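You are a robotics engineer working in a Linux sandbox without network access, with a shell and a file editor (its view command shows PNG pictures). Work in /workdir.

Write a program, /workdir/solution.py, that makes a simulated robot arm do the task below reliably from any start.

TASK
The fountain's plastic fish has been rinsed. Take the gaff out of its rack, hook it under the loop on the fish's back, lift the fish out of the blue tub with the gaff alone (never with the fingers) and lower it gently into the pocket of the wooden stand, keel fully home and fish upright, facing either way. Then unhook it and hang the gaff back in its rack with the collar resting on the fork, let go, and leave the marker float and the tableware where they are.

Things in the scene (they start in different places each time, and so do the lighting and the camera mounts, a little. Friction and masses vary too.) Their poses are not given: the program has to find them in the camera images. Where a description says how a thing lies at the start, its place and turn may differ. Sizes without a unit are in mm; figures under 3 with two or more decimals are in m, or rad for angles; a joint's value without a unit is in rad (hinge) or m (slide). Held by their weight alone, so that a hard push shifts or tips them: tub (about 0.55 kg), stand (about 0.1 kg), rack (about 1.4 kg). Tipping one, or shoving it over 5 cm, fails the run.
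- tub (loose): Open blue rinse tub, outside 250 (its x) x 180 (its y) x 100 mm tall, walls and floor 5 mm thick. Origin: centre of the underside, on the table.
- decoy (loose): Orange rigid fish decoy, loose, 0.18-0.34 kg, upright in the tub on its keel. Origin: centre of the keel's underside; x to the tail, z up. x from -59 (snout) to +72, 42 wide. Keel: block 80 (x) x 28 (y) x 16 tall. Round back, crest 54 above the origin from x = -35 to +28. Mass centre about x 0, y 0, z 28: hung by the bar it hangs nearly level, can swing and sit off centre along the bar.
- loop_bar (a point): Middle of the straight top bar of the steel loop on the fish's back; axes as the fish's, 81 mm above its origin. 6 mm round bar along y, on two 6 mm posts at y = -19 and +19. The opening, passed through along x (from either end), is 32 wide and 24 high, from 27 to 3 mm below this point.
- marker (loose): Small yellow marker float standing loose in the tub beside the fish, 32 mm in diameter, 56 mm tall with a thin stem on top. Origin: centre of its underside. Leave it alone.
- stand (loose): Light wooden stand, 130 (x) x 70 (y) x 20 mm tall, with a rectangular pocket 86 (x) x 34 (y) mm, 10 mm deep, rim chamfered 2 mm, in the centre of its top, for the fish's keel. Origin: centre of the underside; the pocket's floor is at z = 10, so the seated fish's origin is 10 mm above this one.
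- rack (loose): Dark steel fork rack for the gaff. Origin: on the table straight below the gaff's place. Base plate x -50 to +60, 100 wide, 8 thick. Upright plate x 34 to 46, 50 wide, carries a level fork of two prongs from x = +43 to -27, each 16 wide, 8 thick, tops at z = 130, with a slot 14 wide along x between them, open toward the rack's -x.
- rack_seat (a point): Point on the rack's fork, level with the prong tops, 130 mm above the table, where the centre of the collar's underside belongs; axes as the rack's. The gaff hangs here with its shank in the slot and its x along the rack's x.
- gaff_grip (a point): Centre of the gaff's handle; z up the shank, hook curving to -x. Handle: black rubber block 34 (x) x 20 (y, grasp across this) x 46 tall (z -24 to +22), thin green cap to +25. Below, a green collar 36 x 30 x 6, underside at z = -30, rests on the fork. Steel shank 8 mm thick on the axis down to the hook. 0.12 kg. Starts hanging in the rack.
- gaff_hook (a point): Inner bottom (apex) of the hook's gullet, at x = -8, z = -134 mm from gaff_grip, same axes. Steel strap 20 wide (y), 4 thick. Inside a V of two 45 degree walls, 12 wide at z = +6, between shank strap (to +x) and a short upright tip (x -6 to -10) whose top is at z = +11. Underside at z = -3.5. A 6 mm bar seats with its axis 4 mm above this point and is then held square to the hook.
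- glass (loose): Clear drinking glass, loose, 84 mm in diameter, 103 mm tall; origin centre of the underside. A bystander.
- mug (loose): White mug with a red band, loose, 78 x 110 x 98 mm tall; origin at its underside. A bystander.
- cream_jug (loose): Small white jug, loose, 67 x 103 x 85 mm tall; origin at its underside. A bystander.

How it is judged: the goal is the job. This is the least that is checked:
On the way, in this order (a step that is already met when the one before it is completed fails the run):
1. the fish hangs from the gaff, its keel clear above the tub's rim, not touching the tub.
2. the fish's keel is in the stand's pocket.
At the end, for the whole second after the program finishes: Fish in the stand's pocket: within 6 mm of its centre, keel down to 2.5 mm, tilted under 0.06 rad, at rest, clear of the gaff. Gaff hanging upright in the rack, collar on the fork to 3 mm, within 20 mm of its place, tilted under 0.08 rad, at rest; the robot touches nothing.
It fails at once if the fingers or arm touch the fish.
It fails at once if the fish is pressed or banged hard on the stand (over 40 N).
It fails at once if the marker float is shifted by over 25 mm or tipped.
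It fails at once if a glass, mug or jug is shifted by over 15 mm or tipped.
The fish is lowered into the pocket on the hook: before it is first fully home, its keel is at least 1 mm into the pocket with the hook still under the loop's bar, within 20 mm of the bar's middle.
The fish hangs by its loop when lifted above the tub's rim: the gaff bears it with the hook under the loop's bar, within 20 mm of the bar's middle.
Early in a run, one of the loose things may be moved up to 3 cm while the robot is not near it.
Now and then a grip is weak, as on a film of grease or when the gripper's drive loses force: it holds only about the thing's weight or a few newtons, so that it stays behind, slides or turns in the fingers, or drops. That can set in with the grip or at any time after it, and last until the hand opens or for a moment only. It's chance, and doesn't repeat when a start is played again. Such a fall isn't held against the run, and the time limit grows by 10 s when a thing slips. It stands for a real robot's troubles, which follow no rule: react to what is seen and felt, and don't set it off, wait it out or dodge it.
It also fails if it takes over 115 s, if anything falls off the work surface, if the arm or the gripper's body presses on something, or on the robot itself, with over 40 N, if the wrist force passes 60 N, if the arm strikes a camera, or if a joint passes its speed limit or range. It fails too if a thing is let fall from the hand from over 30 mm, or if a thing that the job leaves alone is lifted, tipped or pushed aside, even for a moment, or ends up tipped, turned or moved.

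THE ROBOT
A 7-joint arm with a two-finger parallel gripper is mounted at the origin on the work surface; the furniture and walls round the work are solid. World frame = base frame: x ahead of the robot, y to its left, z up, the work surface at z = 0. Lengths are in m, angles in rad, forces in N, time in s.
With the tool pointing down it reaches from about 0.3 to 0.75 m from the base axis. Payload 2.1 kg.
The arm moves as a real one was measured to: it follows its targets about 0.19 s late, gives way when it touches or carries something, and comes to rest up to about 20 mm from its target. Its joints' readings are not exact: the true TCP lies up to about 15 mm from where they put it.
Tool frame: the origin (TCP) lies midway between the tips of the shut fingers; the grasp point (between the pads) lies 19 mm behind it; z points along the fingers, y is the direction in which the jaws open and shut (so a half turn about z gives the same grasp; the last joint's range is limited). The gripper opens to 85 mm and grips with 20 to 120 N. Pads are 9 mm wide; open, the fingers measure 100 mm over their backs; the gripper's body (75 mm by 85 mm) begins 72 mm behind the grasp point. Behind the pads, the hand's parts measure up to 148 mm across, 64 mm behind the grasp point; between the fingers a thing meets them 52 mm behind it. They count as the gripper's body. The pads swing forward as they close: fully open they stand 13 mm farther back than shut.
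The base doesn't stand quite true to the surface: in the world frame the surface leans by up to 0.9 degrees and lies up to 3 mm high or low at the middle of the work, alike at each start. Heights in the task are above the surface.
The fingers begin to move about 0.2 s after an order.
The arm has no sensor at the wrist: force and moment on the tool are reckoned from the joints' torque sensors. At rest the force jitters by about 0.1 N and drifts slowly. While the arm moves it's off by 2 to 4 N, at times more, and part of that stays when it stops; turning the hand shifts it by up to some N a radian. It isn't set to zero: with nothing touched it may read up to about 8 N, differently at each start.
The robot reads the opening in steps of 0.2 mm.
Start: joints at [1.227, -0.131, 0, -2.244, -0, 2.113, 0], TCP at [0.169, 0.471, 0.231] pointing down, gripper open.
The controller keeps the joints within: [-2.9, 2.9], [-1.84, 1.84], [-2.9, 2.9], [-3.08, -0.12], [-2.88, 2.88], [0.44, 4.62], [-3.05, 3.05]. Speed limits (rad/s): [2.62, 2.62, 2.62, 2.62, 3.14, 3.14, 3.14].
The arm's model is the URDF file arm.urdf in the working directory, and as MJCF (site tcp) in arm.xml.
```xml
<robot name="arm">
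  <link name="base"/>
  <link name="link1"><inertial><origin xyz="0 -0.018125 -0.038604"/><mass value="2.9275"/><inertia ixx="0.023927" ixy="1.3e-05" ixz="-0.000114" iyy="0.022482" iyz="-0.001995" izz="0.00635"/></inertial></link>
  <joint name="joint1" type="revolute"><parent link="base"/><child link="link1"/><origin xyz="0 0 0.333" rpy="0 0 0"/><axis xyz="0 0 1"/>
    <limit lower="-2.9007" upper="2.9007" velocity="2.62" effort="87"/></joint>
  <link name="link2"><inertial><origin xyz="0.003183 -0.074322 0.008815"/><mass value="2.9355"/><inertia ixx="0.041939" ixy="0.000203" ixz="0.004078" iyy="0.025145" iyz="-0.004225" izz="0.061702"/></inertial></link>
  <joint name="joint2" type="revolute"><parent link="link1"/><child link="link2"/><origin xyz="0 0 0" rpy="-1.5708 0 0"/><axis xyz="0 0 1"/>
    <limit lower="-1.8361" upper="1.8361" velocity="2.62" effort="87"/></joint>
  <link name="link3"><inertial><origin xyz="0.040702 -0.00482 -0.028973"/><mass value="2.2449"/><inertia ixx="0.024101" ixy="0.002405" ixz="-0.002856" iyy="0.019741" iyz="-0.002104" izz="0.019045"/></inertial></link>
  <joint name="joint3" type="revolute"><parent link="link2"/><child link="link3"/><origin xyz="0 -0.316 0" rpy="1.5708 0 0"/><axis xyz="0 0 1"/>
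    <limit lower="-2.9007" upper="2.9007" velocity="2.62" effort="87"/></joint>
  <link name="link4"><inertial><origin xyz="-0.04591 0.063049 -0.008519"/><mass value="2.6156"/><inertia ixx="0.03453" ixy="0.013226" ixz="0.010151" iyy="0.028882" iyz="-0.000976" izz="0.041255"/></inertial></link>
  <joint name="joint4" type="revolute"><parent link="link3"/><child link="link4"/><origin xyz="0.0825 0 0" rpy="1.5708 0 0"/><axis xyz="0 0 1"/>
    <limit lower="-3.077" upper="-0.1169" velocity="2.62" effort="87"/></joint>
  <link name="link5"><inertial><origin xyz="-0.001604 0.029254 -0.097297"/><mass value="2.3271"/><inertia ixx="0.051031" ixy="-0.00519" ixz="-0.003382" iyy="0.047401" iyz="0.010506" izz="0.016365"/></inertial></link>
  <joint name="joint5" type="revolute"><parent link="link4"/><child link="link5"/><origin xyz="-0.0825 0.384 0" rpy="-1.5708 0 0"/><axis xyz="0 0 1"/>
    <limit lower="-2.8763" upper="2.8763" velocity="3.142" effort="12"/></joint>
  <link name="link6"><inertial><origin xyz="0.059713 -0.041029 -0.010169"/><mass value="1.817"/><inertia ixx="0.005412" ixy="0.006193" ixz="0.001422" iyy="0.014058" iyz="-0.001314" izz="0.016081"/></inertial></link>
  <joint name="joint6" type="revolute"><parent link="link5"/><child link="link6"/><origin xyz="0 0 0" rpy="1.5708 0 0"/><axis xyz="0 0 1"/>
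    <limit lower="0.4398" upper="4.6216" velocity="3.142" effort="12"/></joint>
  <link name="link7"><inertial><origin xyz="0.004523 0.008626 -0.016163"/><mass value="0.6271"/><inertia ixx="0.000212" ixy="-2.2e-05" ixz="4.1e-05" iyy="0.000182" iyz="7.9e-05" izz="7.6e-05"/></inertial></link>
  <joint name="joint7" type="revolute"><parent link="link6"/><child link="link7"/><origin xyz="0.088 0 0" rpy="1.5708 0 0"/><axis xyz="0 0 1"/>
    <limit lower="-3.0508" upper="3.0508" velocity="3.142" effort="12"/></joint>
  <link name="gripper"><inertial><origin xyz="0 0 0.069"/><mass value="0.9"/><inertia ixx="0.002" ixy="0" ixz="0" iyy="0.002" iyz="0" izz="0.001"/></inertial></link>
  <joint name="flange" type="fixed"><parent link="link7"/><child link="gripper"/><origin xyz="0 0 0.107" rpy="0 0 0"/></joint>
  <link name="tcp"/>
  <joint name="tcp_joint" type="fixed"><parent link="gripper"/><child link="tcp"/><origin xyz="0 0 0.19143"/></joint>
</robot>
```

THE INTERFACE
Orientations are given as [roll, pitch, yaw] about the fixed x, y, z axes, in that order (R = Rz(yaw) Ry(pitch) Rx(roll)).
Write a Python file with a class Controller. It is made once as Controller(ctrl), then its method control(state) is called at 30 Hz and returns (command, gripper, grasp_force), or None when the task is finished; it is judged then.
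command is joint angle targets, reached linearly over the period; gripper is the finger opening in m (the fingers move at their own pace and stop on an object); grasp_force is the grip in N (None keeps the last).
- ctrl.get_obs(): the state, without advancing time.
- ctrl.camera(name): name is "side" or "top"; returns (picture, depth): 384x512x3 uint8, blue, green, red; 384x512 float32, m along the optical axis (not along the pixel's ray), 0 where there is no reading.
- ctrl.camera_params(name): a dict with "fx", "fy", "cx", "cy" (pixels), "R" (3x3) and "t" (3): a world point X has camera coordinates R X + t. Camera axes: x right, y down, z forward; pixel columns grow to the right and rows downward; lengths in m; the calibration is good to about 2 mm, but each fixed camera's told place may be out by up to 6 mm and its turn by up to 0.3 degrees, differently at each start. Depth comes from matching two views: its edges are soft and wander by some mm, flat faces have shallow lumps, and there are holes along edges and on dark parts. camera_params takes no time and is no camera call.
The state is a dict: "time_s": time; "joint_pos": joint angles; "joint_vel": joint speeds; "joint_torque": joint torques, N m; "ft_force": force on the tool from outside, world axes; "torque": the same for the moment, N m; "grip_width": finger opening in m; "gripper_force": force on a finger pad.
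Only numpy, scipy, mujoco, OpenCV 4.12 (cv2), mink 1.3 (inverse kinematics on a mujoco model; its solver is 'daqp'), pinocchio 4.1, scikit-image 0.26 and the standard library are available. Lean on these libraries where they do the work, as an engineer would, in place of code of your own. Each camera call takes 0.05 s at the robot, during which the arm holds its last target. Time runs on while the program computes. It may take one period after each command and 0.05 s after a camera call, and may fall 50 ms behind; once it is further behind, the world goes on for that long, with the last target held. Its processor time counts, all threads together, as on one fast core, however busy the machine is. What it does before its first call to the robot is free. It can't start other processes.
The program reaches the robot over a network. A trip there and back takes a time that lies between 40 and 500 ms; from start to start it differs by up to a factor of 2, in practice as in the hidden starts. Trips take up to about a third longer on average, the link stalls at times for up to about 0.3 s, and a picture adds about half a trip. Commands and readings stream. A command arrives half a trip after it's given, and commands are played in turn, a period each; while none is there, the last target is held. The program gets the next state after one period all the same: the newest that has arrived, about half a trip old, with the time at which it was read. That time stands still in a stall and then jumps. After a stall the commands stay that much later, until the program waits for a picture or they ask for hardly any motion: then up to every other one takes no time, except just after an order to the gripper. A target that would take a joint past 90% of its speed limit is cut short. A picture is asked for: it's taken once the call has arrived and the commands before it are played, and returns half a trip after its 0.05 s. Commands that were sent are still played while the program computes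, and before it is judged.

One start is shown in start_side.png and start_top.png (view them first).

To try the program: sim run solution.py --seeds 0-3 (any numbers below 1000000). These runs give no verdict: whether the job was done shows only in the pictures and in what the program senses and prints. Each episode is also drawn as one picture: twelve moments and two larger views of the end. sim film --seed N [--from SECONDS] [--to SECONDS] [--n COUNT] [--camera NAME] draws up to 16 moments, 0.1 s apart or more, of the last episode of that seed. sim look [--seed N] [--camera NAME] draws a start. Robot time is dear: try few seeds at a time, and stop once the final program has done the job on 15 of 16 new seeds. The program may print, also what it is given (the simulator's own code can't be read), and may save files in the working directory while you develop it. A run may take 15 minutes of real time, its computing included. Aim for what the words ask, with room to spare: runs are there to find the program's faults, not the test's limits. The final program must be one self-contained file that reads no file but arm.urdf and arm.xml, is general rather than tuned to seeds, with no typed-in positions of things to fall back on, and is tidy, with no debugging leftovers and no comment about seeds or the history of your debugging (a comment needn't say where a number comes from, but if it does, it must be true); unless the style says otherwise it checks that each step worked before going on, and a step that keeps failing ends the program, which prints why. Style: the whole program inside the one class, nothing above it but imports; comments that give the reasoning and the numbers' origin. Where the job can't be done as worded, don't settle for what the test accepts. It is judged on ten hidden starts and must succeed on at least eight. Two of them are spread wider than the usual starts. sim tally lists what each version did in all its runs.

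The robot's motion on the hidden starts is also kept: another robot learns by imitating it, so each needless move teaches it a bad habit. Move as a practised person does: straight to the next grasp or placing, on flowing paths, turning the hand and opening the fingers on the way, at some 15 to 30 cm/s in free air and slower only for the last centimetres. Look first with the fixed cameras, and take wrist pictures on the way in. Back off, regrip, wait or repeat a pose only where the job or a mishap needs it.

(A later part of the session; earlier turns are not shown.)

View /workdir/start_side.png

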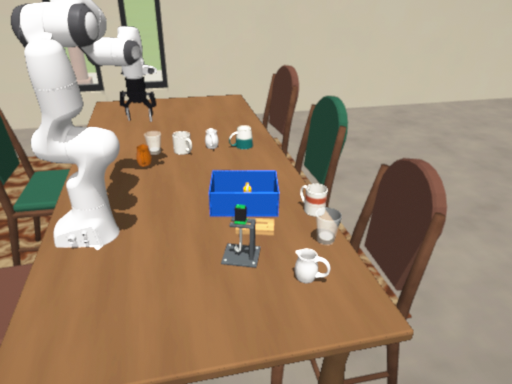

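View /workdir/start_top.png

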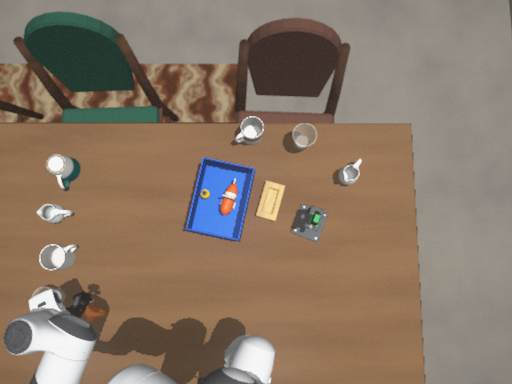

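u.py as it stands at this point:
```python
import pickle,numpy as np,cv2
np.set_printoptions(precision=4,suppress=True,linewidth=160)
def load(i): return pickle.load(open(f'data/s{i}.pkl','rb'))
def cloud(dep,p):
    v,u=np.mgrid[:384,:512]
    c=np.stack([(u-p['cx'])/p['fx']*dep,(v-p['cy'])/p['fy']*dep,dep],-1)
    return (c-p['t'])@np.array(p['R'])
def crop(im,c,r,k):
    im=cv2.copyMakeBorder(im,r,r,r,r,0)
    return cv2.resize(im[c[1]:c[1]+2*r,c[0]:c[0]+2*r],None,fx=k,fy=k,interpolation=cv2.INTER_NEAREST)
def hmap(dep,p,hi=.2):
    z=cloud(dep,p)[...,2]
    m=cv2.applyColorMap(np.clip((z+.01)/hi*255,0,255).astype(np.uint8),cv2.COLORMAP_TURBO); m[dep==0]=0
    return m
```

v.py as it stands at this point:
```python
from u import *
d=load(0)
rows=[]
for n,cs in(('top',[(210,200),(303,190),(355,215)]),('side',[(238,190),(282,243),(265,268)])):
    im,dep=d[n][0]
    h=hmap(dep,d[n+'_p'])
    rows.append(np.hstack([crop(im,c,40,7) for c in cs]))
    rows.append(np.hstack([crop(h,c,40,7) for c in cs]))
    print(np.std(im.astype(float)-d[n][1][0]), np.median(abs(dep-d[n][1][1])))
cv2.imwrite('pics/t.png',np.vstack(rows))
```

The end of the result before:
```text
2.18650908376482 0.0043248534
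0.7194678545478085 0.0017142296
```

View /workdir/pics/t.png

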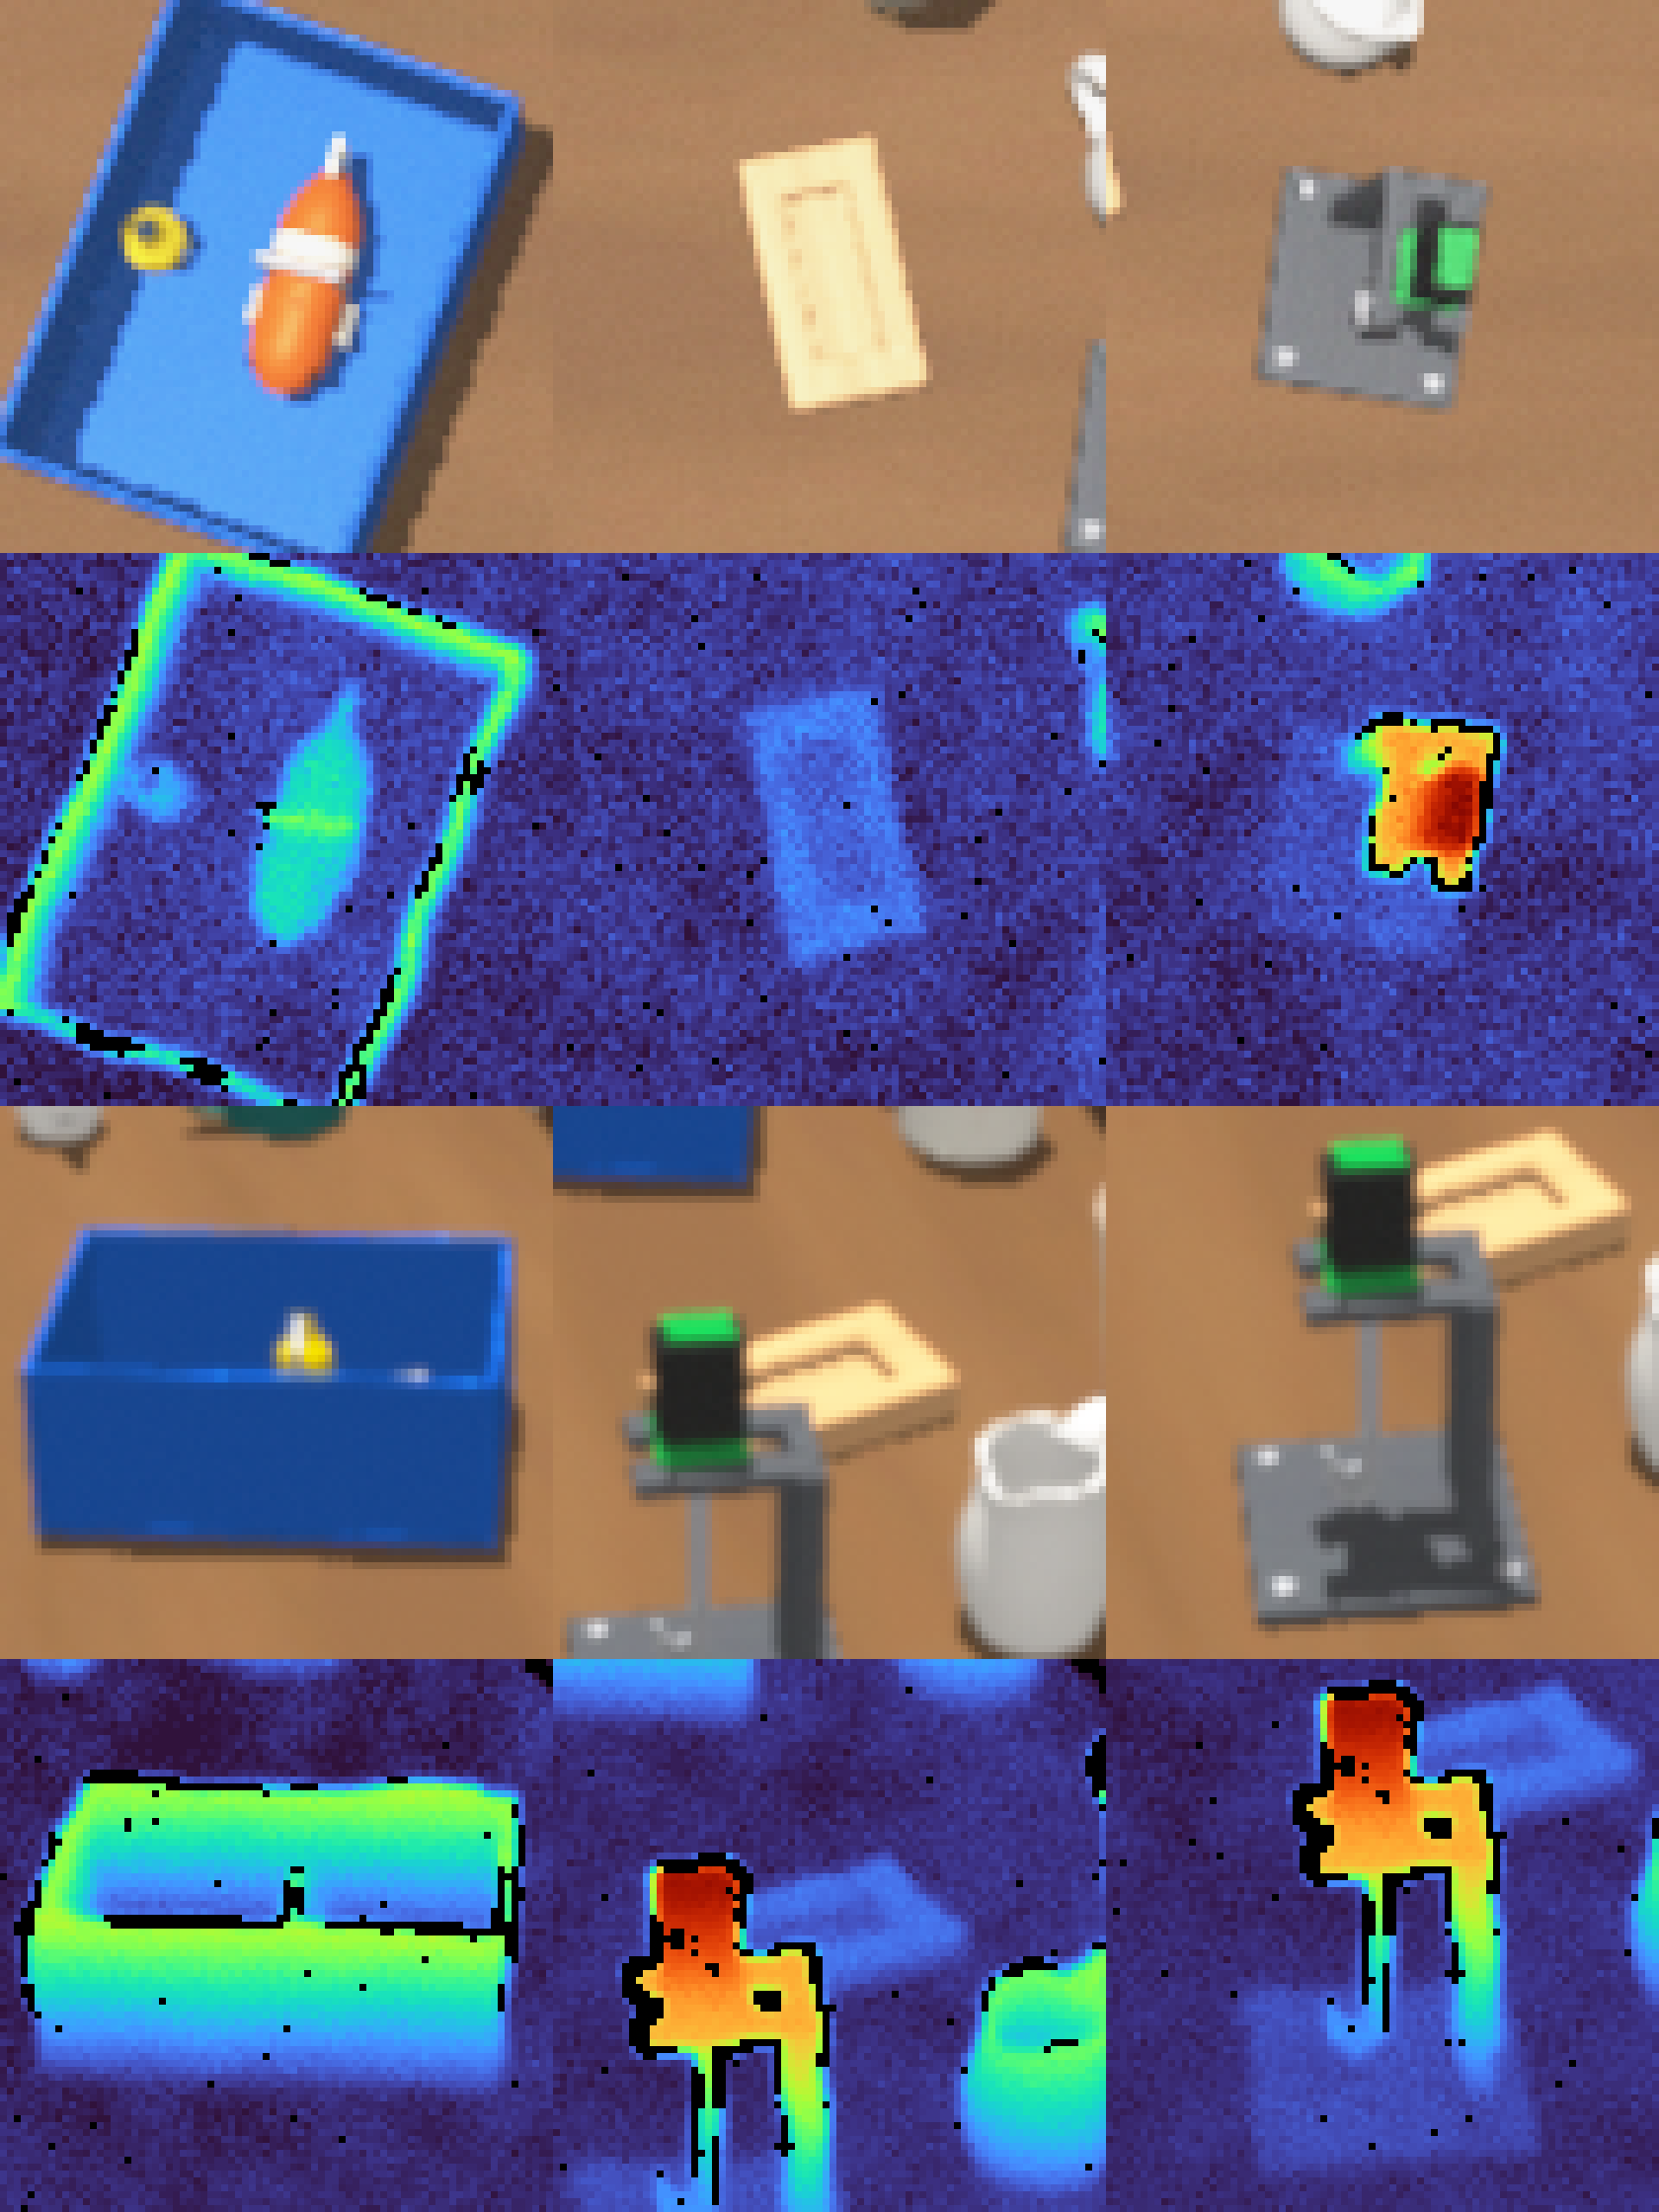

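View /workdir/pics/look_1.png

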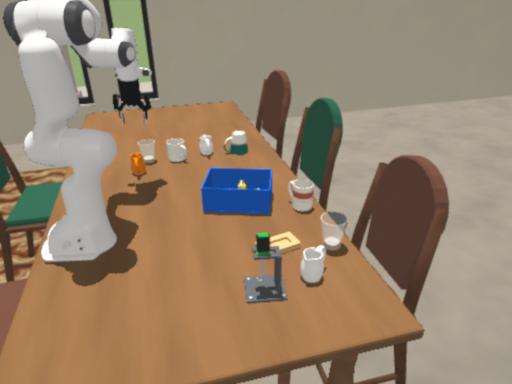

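```bash
cd /workdir; cat > v.py <<'E'
from u import *
ims=[]
for i in range(8):
  d=load(i)
  for n in('top','side'):
    rs=[]
    for k in range(2):
        im,dep=d[n][k];P=cloud(dep,d[n+'_p'])
        m=(dep>0)&(abs(P[...,2])<.03)&(P[...,0]>.15)&(P[...,0]<.75)&(abs(P[...,1])<.52)
        A=np.dstack([P[...,0]-.5,P[...,1],np.ones_like(dep)])
        for th in(.012,.008,.008,.008):
            c=np.linalg.lstsq(A[m],P[m][:,2],rcond=None)[0]; r=P[...,2]-A@c; m&=abs(r)<th+.004
        rb=cv2.GaussianBlur(r*m,(0,0),2.5);rs.append(rb)
        if i==0: ims.append(np.clip(128+rb*2e4,0,255).astype(np.uint8))
    print(i,n,c,r[m].std(),rs[0][m].std(),np.corrcoef(rs[0][m],rs[1][m])[0,1])
cv2.imwrite('pics/t.png',np.vstack([np.hstack(ims[:2]),np.hstack(ims[2:])]))
E
python v.py
cat > exp1.py <<'E'
import numpy as np, pickle, mujoco
from scipy.spatial.transform import Rotation as Ro
class Controller:
    def __init__(s, ctrl):
        s.c=ctrl; s.m=mujoco.MjModel.from_xml_path('arm.xml'); s.d=mujoco.MjData(s.m); s.g=s.run(); s.log=[]; s.pics=[]
    def fk(s,q):
        s.d.qpos[:]=q; mujoco.mj_kinematics(s.m,s.d); mujoco.mj_comPos(s.m,s.d)
        J=np.zeros((6,7)); mujoco.mj_jacSite(s.m,s.d,J[:3],J[3:],0)
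        return s.d.site_xpos[0].copy(),s.d.site_xmat[0].reshape(3,3).copy(),J
    def ik(s,p,R,q,q3):
        q=q.copy(); a=q[2]
        for i in range(80):
            q[2]=a+(q3-a)*min(1,i/20)
            x,M,J=s.fk(q); J[:,2]=0
            e=np.r_[p-x,Ro.from_matrix(R@M.T).as_rotvec()]
            q+=np.clip(np.linalg.pinv(J)@e*.4,-.2,.2)
        return q
    def control(s, st):
        s.st=st
        r=next(s.g,None)
        if r is not None: s.log.append((st,r[0].copy()))
        return r
    def run(s):
        q=np.array([1.227,-.131,0,-2.244,0,2.113,0])
        for p,yaw,tilt,q3,w in [((.52,.14,.2),0,0,0,.02),((.52,.14,.2),0,0,-.8,.02),((.55,-.17,.2),0,0,0,.02),((.55,-.17,.2),0,0,.8,.02),((.47,-.33,.22),0,0,0,.085),((.47,-.33,.22),0,0,0,.05),((.35,-.4,.1),0,0,0,.06),((.35,-.4,.1),-1.57,0,0,.06)]:
            R=(Ro.from_euler('z',yaw)*Ro.from_euler('y',tilt)*Ro.from_euler('x',np.pi)).as_matrix()
            g=s.ik(np.array(p),R,q,q3); n=int(30+30*abs(g-q).max()); print(g)
            for i in range(1,n+26):
                u=min(1,i/n); yield q+(g-q)*(10*u**3-15*u**4+6*u**5),w,40
            q=g
            s.pics.append(dict(top=s.c.camera('top'),side=s.c.camera('side'),st=s.c.get_obs(),cmd=q))
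            print((s.fk(s.pics[-1]['st']['joint_pos'])[0]-p)*1e3,s.pics[-1]['st']['joint_pos']-q,s.st['ft_force'])
        pickle.dump(dict(log=s.log,pics=s.pics,top_p=s.c.camera_params('top'),side_p=s.c.camera_params('side')),open('data/e1.pkl','wb'))
E
sed -i 's/^class/np.set_printoptions(precision=4,suppress=True,linewidth=200)\nclass/' exp1.py; sim run exp1.py --seeds 0
cat > v2.py <<'E'
from u import *
d=pickle.load(open('data/e1.pkl','rb'))
T=[cv2.resize(p['top'][0][110:360,150:450],None,fx=1.6,fy=1.6) for p in d['pics']];S=[cv2.resize(p['side'][0][60:310,80:380],None,fx=1.6,fy=1.6) for p in d['pics']]
cv2.imwrite('pics/t2.png',np.vstack([np.hstack(T[:4]),np.hstack(S[:4]),np.hstack(T[4:]),np.hstack(S[4:])]))
E
python v2.py
```

View /workdir/pics/t2.png

```text
0 top [ 0.0137 -0.0082 -0.0017] 0.004066826510863563 0.0017352711054687009 0.7796739411014114
0 side [ 0.0103 -0.005  -0.0031] 0.002601943207595913 0.0015621143341686126 0.823645464329445
1 top [ 0.0136 -0.0054 -0.0085] 0.004040485179457113 0.001628218561246991 0.7137112410162322
1 side [ 0.0145 -0.0087 -0.0029] 0.0027361949306014 0.0016564424806079186 0.8320227440476547
2 top [ 0.0155 -0.0055  0.0025] 0.004069403975052101 0.001693985199751676 0.7000514928194179
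2 side [ 0.0179 -0.0036  0.0011] 0.0026999563704861174 0.0016060704353494121 0.8513883943832908
3 top [ 0.0106 -0.0112 -0.0015] 0.004133862050275586 0.001733816807197282 0.7319365818777811
3 side [ 0.0156 -0.012  -0.0071] 0.002520421159108613 0.001401656661916274 0.7492866306093653
4 top [ 0.0106 -0.0072 -0.0077] 0.004067739317832041 0.0016761879070762802 0.7263247302490533
4 side [ 0.0126 -0.0054  0.0004] 0.0027399893215425326 0.0016735940065997967 0.8471349621780075
5 top [ 0.013  -0.0077 -0.0042] 0.004142471497643557 0.0016970199254604617 0.7472093677758611
5 side [ 0.0158 -0.004   0.0047] 0.0027071465608521387 0.0015663419331411993 0.8043894957828329
6 top [ 0.0167 -0.011  -0.0026] 0.004143193270186348 0.001730191110375114 0.7450651353471772
6 side [ 0.0196 -0.0074  0.0026] 0.0025342269470555925 0.00146041995373894 0.7653688825579974
7 top [ 0.0187 -0.0072 -0.0066] 0.004120439307949103 0.0017999510698730103 0.7674406248519969
7 side [ 0.0149 -0.0087 -0.0025] 0.002690144597143481 0.0016780849783533138 0.8505452225426452
seed 0: ran (27.47 s, 0.05 s of it while the program computed)
  peaks (forces smoothed over 0.04 s; joint_speed as a share of its limit): {'wrist_N': 1.32, 'joint_speed': 0.42}
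  printed:
    [ 0.263   0.015  -0.     -2.1573 -0.      2.1723  0.263 ]
    [-7.8155 -4.3282 -2.335 ] [ 0.0075 -0.0103 -0.0116 -0.0155  0.     -0.0103 -0.0246] [ 7.1388 -3.4626 -5.2107]
    [ 1.0599  0.0215 -0.8    -2.1573  0.0187  2.1722  0.2494]
    [-7.7508 -4.4893 -2.4312] [-0.0158 -0.0145  0.0151 -0.0154 -0.0168 -0.0102 -0.0109] [ 7.3124 -4.8866 -4.5208]
    [-0.2998  0.1211  0.     -2.0212 -0.      2.1422 -0.2998]
    [-3.1785  1.9335 -3.7003] [ 0.0173 -0.0101 -0.0161 -0.0248  0.002   0.0198  0.0128] [ 7.674  -5.0739 -3.8207]
    [-1.0689  0.1714  0.8    -2.0191 -0.1453  2.1344 -0.1983]
    [-1.9077  1.4311 -4.251 ] [ 0.0155 -0.0151 -0.0221 -0.0255  0.0214  0.0277 -0.0316] [ 7.64   -3.4612 -4.2511]
    [-0.6122  0.0968  0.     -1.9991 -0.      2.0959 -0.6122]
    [ 2.3947 -5.124  -9.453 ] [-0.0151  0.0158  0.0159 -0.0072 -0.0168  0.0329  0.0188] [ 8.2988 -3.8885 -4.1241]
    [-0.6122  0.0968 -0.     -1.9991 -0.      2.0959 -0.6122]
    [ 2.3753 -5.1175 -9.457 ] [-0.0151  0.0158  0.0159 -0.0072 -0.0168  0.0328  0.0188] [ 8.1153 -4.2298 -4.2297]
    [-0.852   0.1494 -0.     -2.2736 -0.      2.4231 -0.852 ]
    [-2.8296 -0.8857 -3.3155] [ 0.0034  0.0168 -0.0039  0.0193 -0.0168 -0.0253  0.0211] [ 8.0108 -4.7114 -2.4367]
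    [-0.852   0.1494 -0.     -2.2736 -0.      2.4231  0.718 ]
    [-1.6173 -0.8829 -3.1056] [ 0.0034  0.0168 -0.0039  0.0193 -0.0102 -0.0227 -0.0177] [  0.6778 -14.0078  -4.0444]
seed 0 drawn, picture: /workdir/pics/film_9_0.png
1 run
```

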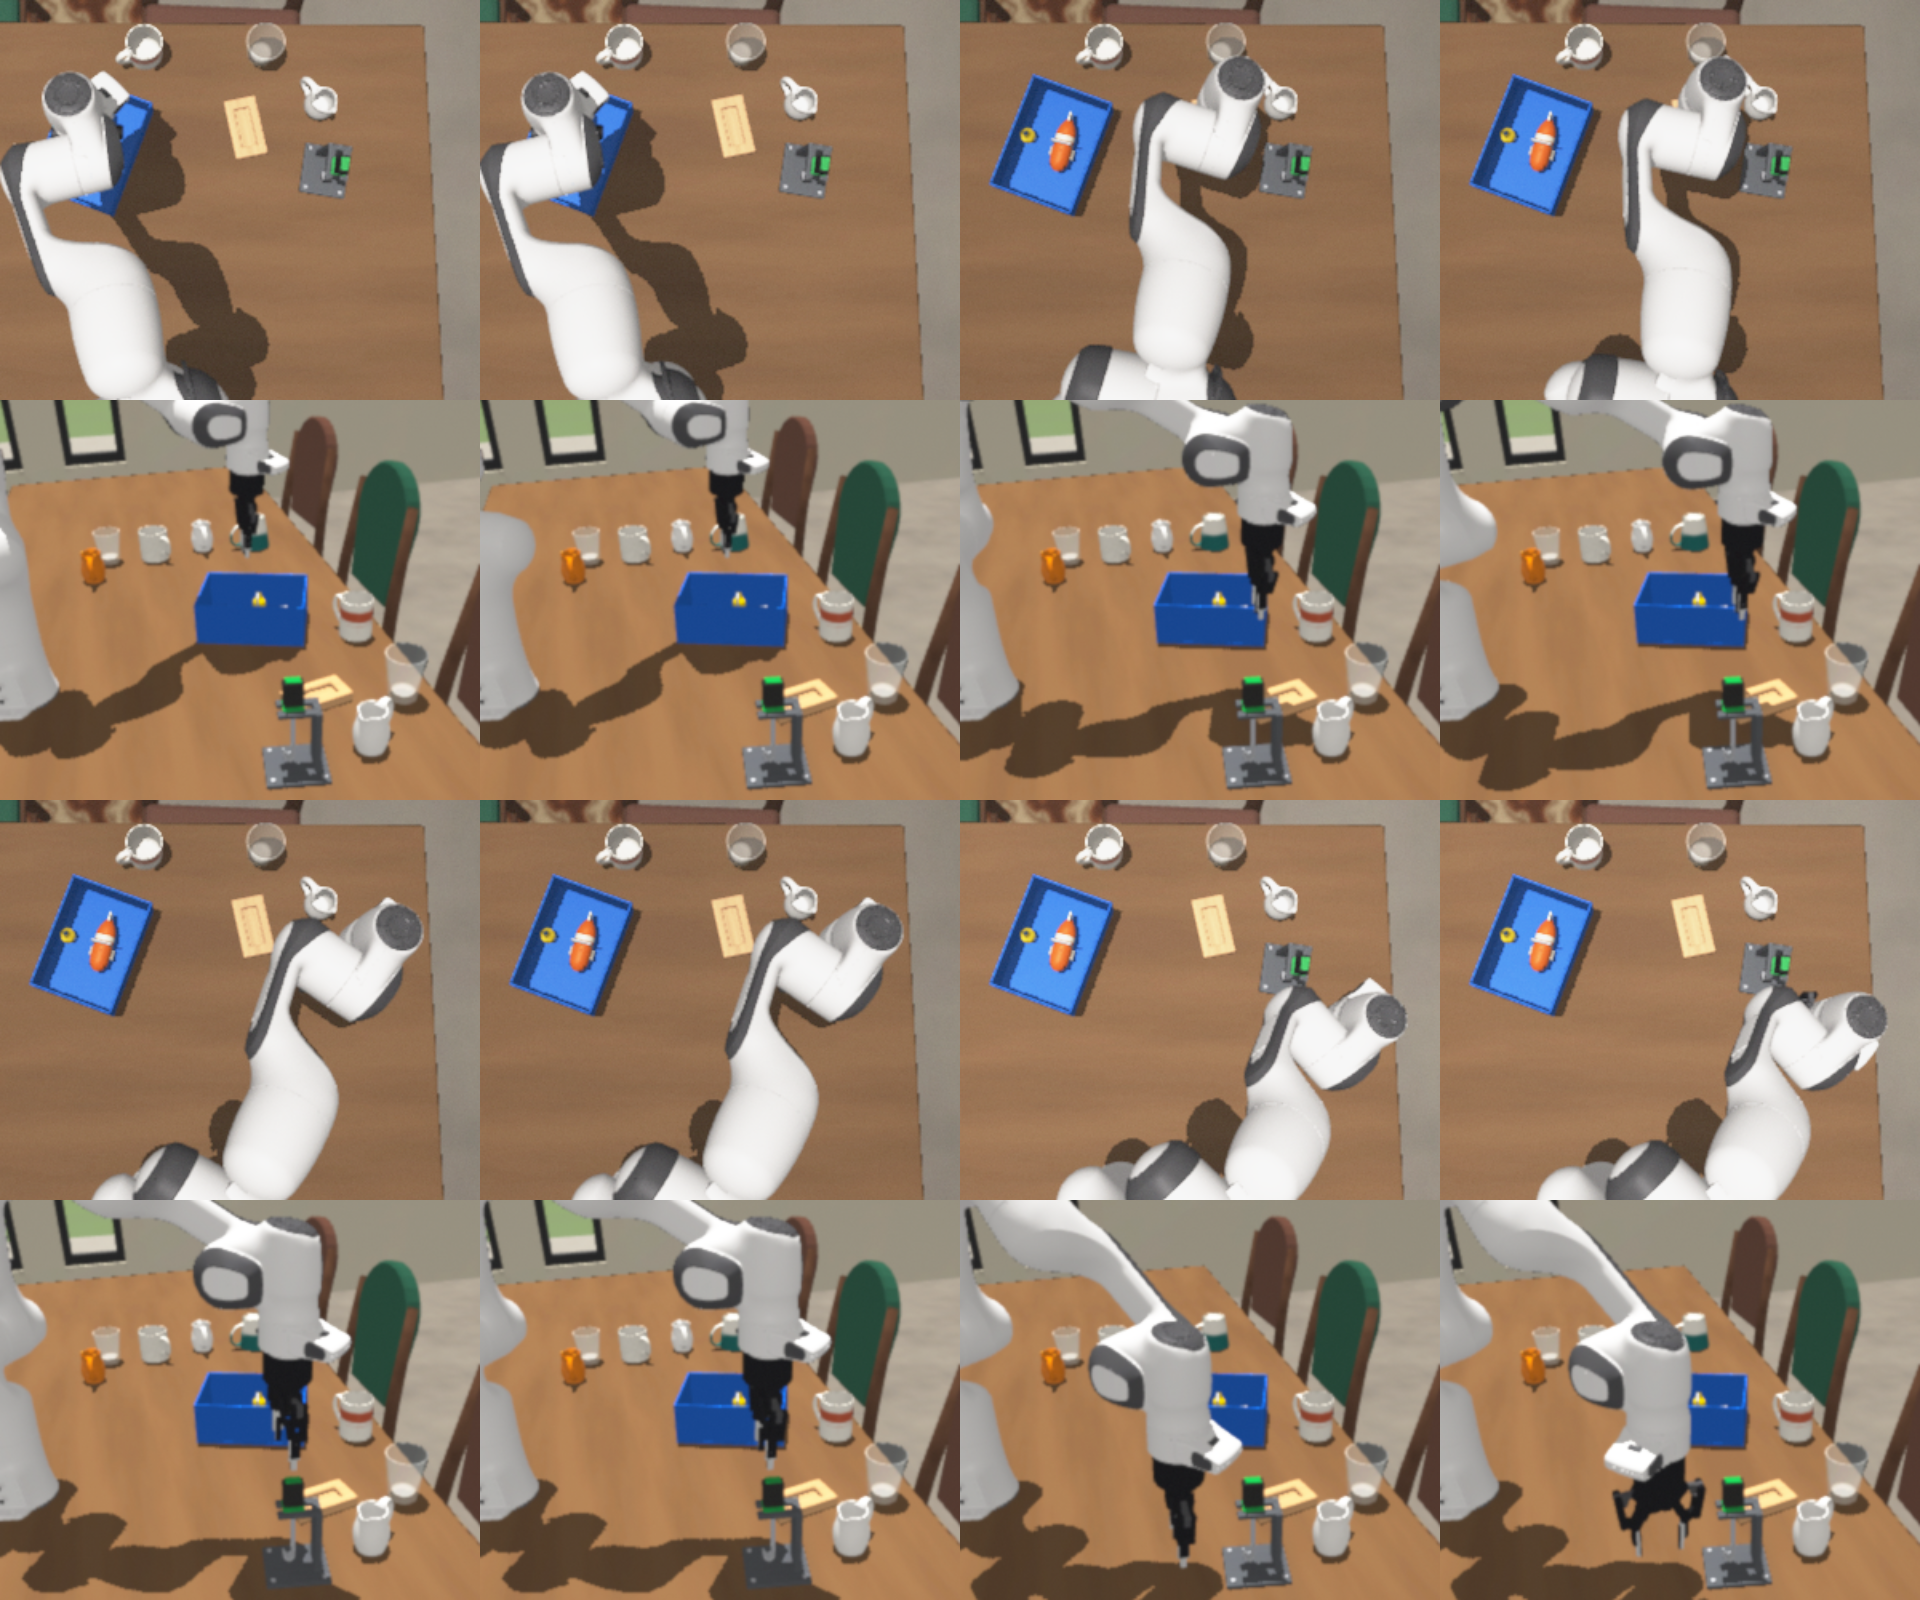

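```bash
cd /workdir; cat >> u.py <<'E'
def plot(panels,fn='pics/t.png',W=1700,H=220):
    out=[]
    cols=[(0,0,200),(0,150,0),(200,0,0),(0,0,0),(200,0,200),(0,160,200),(160,160,0)]
    for name,ser in panels:
        im=np.full((H,W,3),255,np.uint8)
        x0=min(s[0].min() for s in ser);x1=max(s[0].max() for s in ser);y0=min(s[1].min() for s in ser);y1=max(s[1].max() for s in ser)+1e-9
        f=lambda x,y:np.c_[(x-x0)/(x1-x0)*(W-1),(H-8)-(y-y0)/(y1-y0)*(H-16)].astype(np.int32)
        for t in range(int(x0),int(x1)+1):
            p=f(np.array([t,t]),np.array([y0,y1]));cv2.polylines(im,[p],0,(225,)*3);cv2.putText(im,str(t),(int(p[0,0]),H-2),0,.35,(0,0,0))
        cv2.polylines(im,[f(np.array([x0,x1]),np.zeros(2))],0,(170,)*3)
        for s,c in zip(ser,cols): cv2.polylines(im,[f(*s)],0,c,1,cv2.LINE_AA)
        cv2.putText(im,f'{name} [{y0:.4g},{y1:.4g}]',(5,14),0,.5,(0,0,0)); out.append(im)
    cv2.imwrite(fn,np.vstack(out))
E
cat > v.py <<'E'
from u import *
import mujoco
d=pickle.load(open('data/e1.pkl','rb'));L=d['log']
t=np.array([l[0]['time_s'] for l in L]);g=lambda k:np.array([l[0][k] for l in L]);q=g('joint_pos');c=np.array([l[1] for l in L]);tau=g('joint_torque');v=g('joint_vel')
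print(t[:130]);print(q[70:90,0],q[70:90,3])
m=mujoco.MjModel.from_xml_path('arm.xml');D=mujoco.MjData(m);G=[]
for a,b in zip(q,v): D.qpos[:]=a;D.qvel[:]=b;mujoco.mj_forward(m,D);G.append(D.qfrc_bias.copy())
r=tau-np.array(G);k=np.arange(len(t))/30
plot([(f'j{j+1}',[(k,np.clip((c-q)[:,j]*20,-3,3)),(k,r[:,j]),(k,np.clip(v[:,j]*10,-3,3))]) for j in range(7)]+[('F',[(k,g('ft_force')[:,j]) for j in range(3)]),('w',[(k,g('grip_width'))])])
E
python v.py
```

View /workdir/pics/t.png

```text
[0.     0.     0.     0.0083 0.0417 0.0917 0.125  0.15   0.1833 0.2167 0.25   0.2667 0.2667 0.3333 0.3667 0.4167 0.45   0.4917 0.525  0.5417 0.575  0.625
 0.6583 0.6917 0.7167 0.7167 0.7667 0.7917 0.825  0.9    0.925  0.9583 0.9917 1.025  1.05   1.075  1.1083 1.1333 1.1667 1.2167 1.25   1.2667 1.3    1.3583
 1.3833 1.4    1.4333 1.4667 1.5    1.55   1.5917 1.625  1.6667 1.7    1.7167 1.7333 1.7667 1.8167 1.8583 1.8917 1.9167 1.95   1.9917 2.025  2.0417 2.0667
 2.1    2.1583 2.175  2.2    2.2333 2.2833 2.3167 2.35   2.3833 2.4167 2.4417 2.45   2.4833 2.5583 2.575  2.5917 2.625  2.6833 3.3667 3.4    3.4417 3.475
 3.5083 3.5417 3.5833 3.6167 3.6333 3.65   3.6833 3.7583 3.7833 3.8167 3.8417 3.875  3.925  3.9583 3.9833 4.0167 4.0417 4.075  4.1167 4.15   4.1833 4.2167
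 4.225  4.2583 4.3167 4.35   4.3833 4.4167 4.45   4.4833 4.5167 4.55   4.5917 4.625  4.65   4.6833 4.6917 4.7167 4.75   4.8083 4.8583 4.8833]
[0.2705 0.2705 0.2706 0.2705 0.2705 0.2705 0.2705 0.2705 0.2705 0.2705 0.2705 0.2705 0.2705 0.2705 0.2705 0.2705 0.2705 0.2705 0.2705 0.2705] [-2.173  -2.1729 -2.1729 -2.1729 -2.1729 -2.1728 -2.1728 -2.1728 -2.1728 -2.1728 -2.1728 -2.1728 -2.1728 -2.1728 -2.1728 -2.1728 -2.1728 -2.1728 -2.1728
 -2.1728]
```

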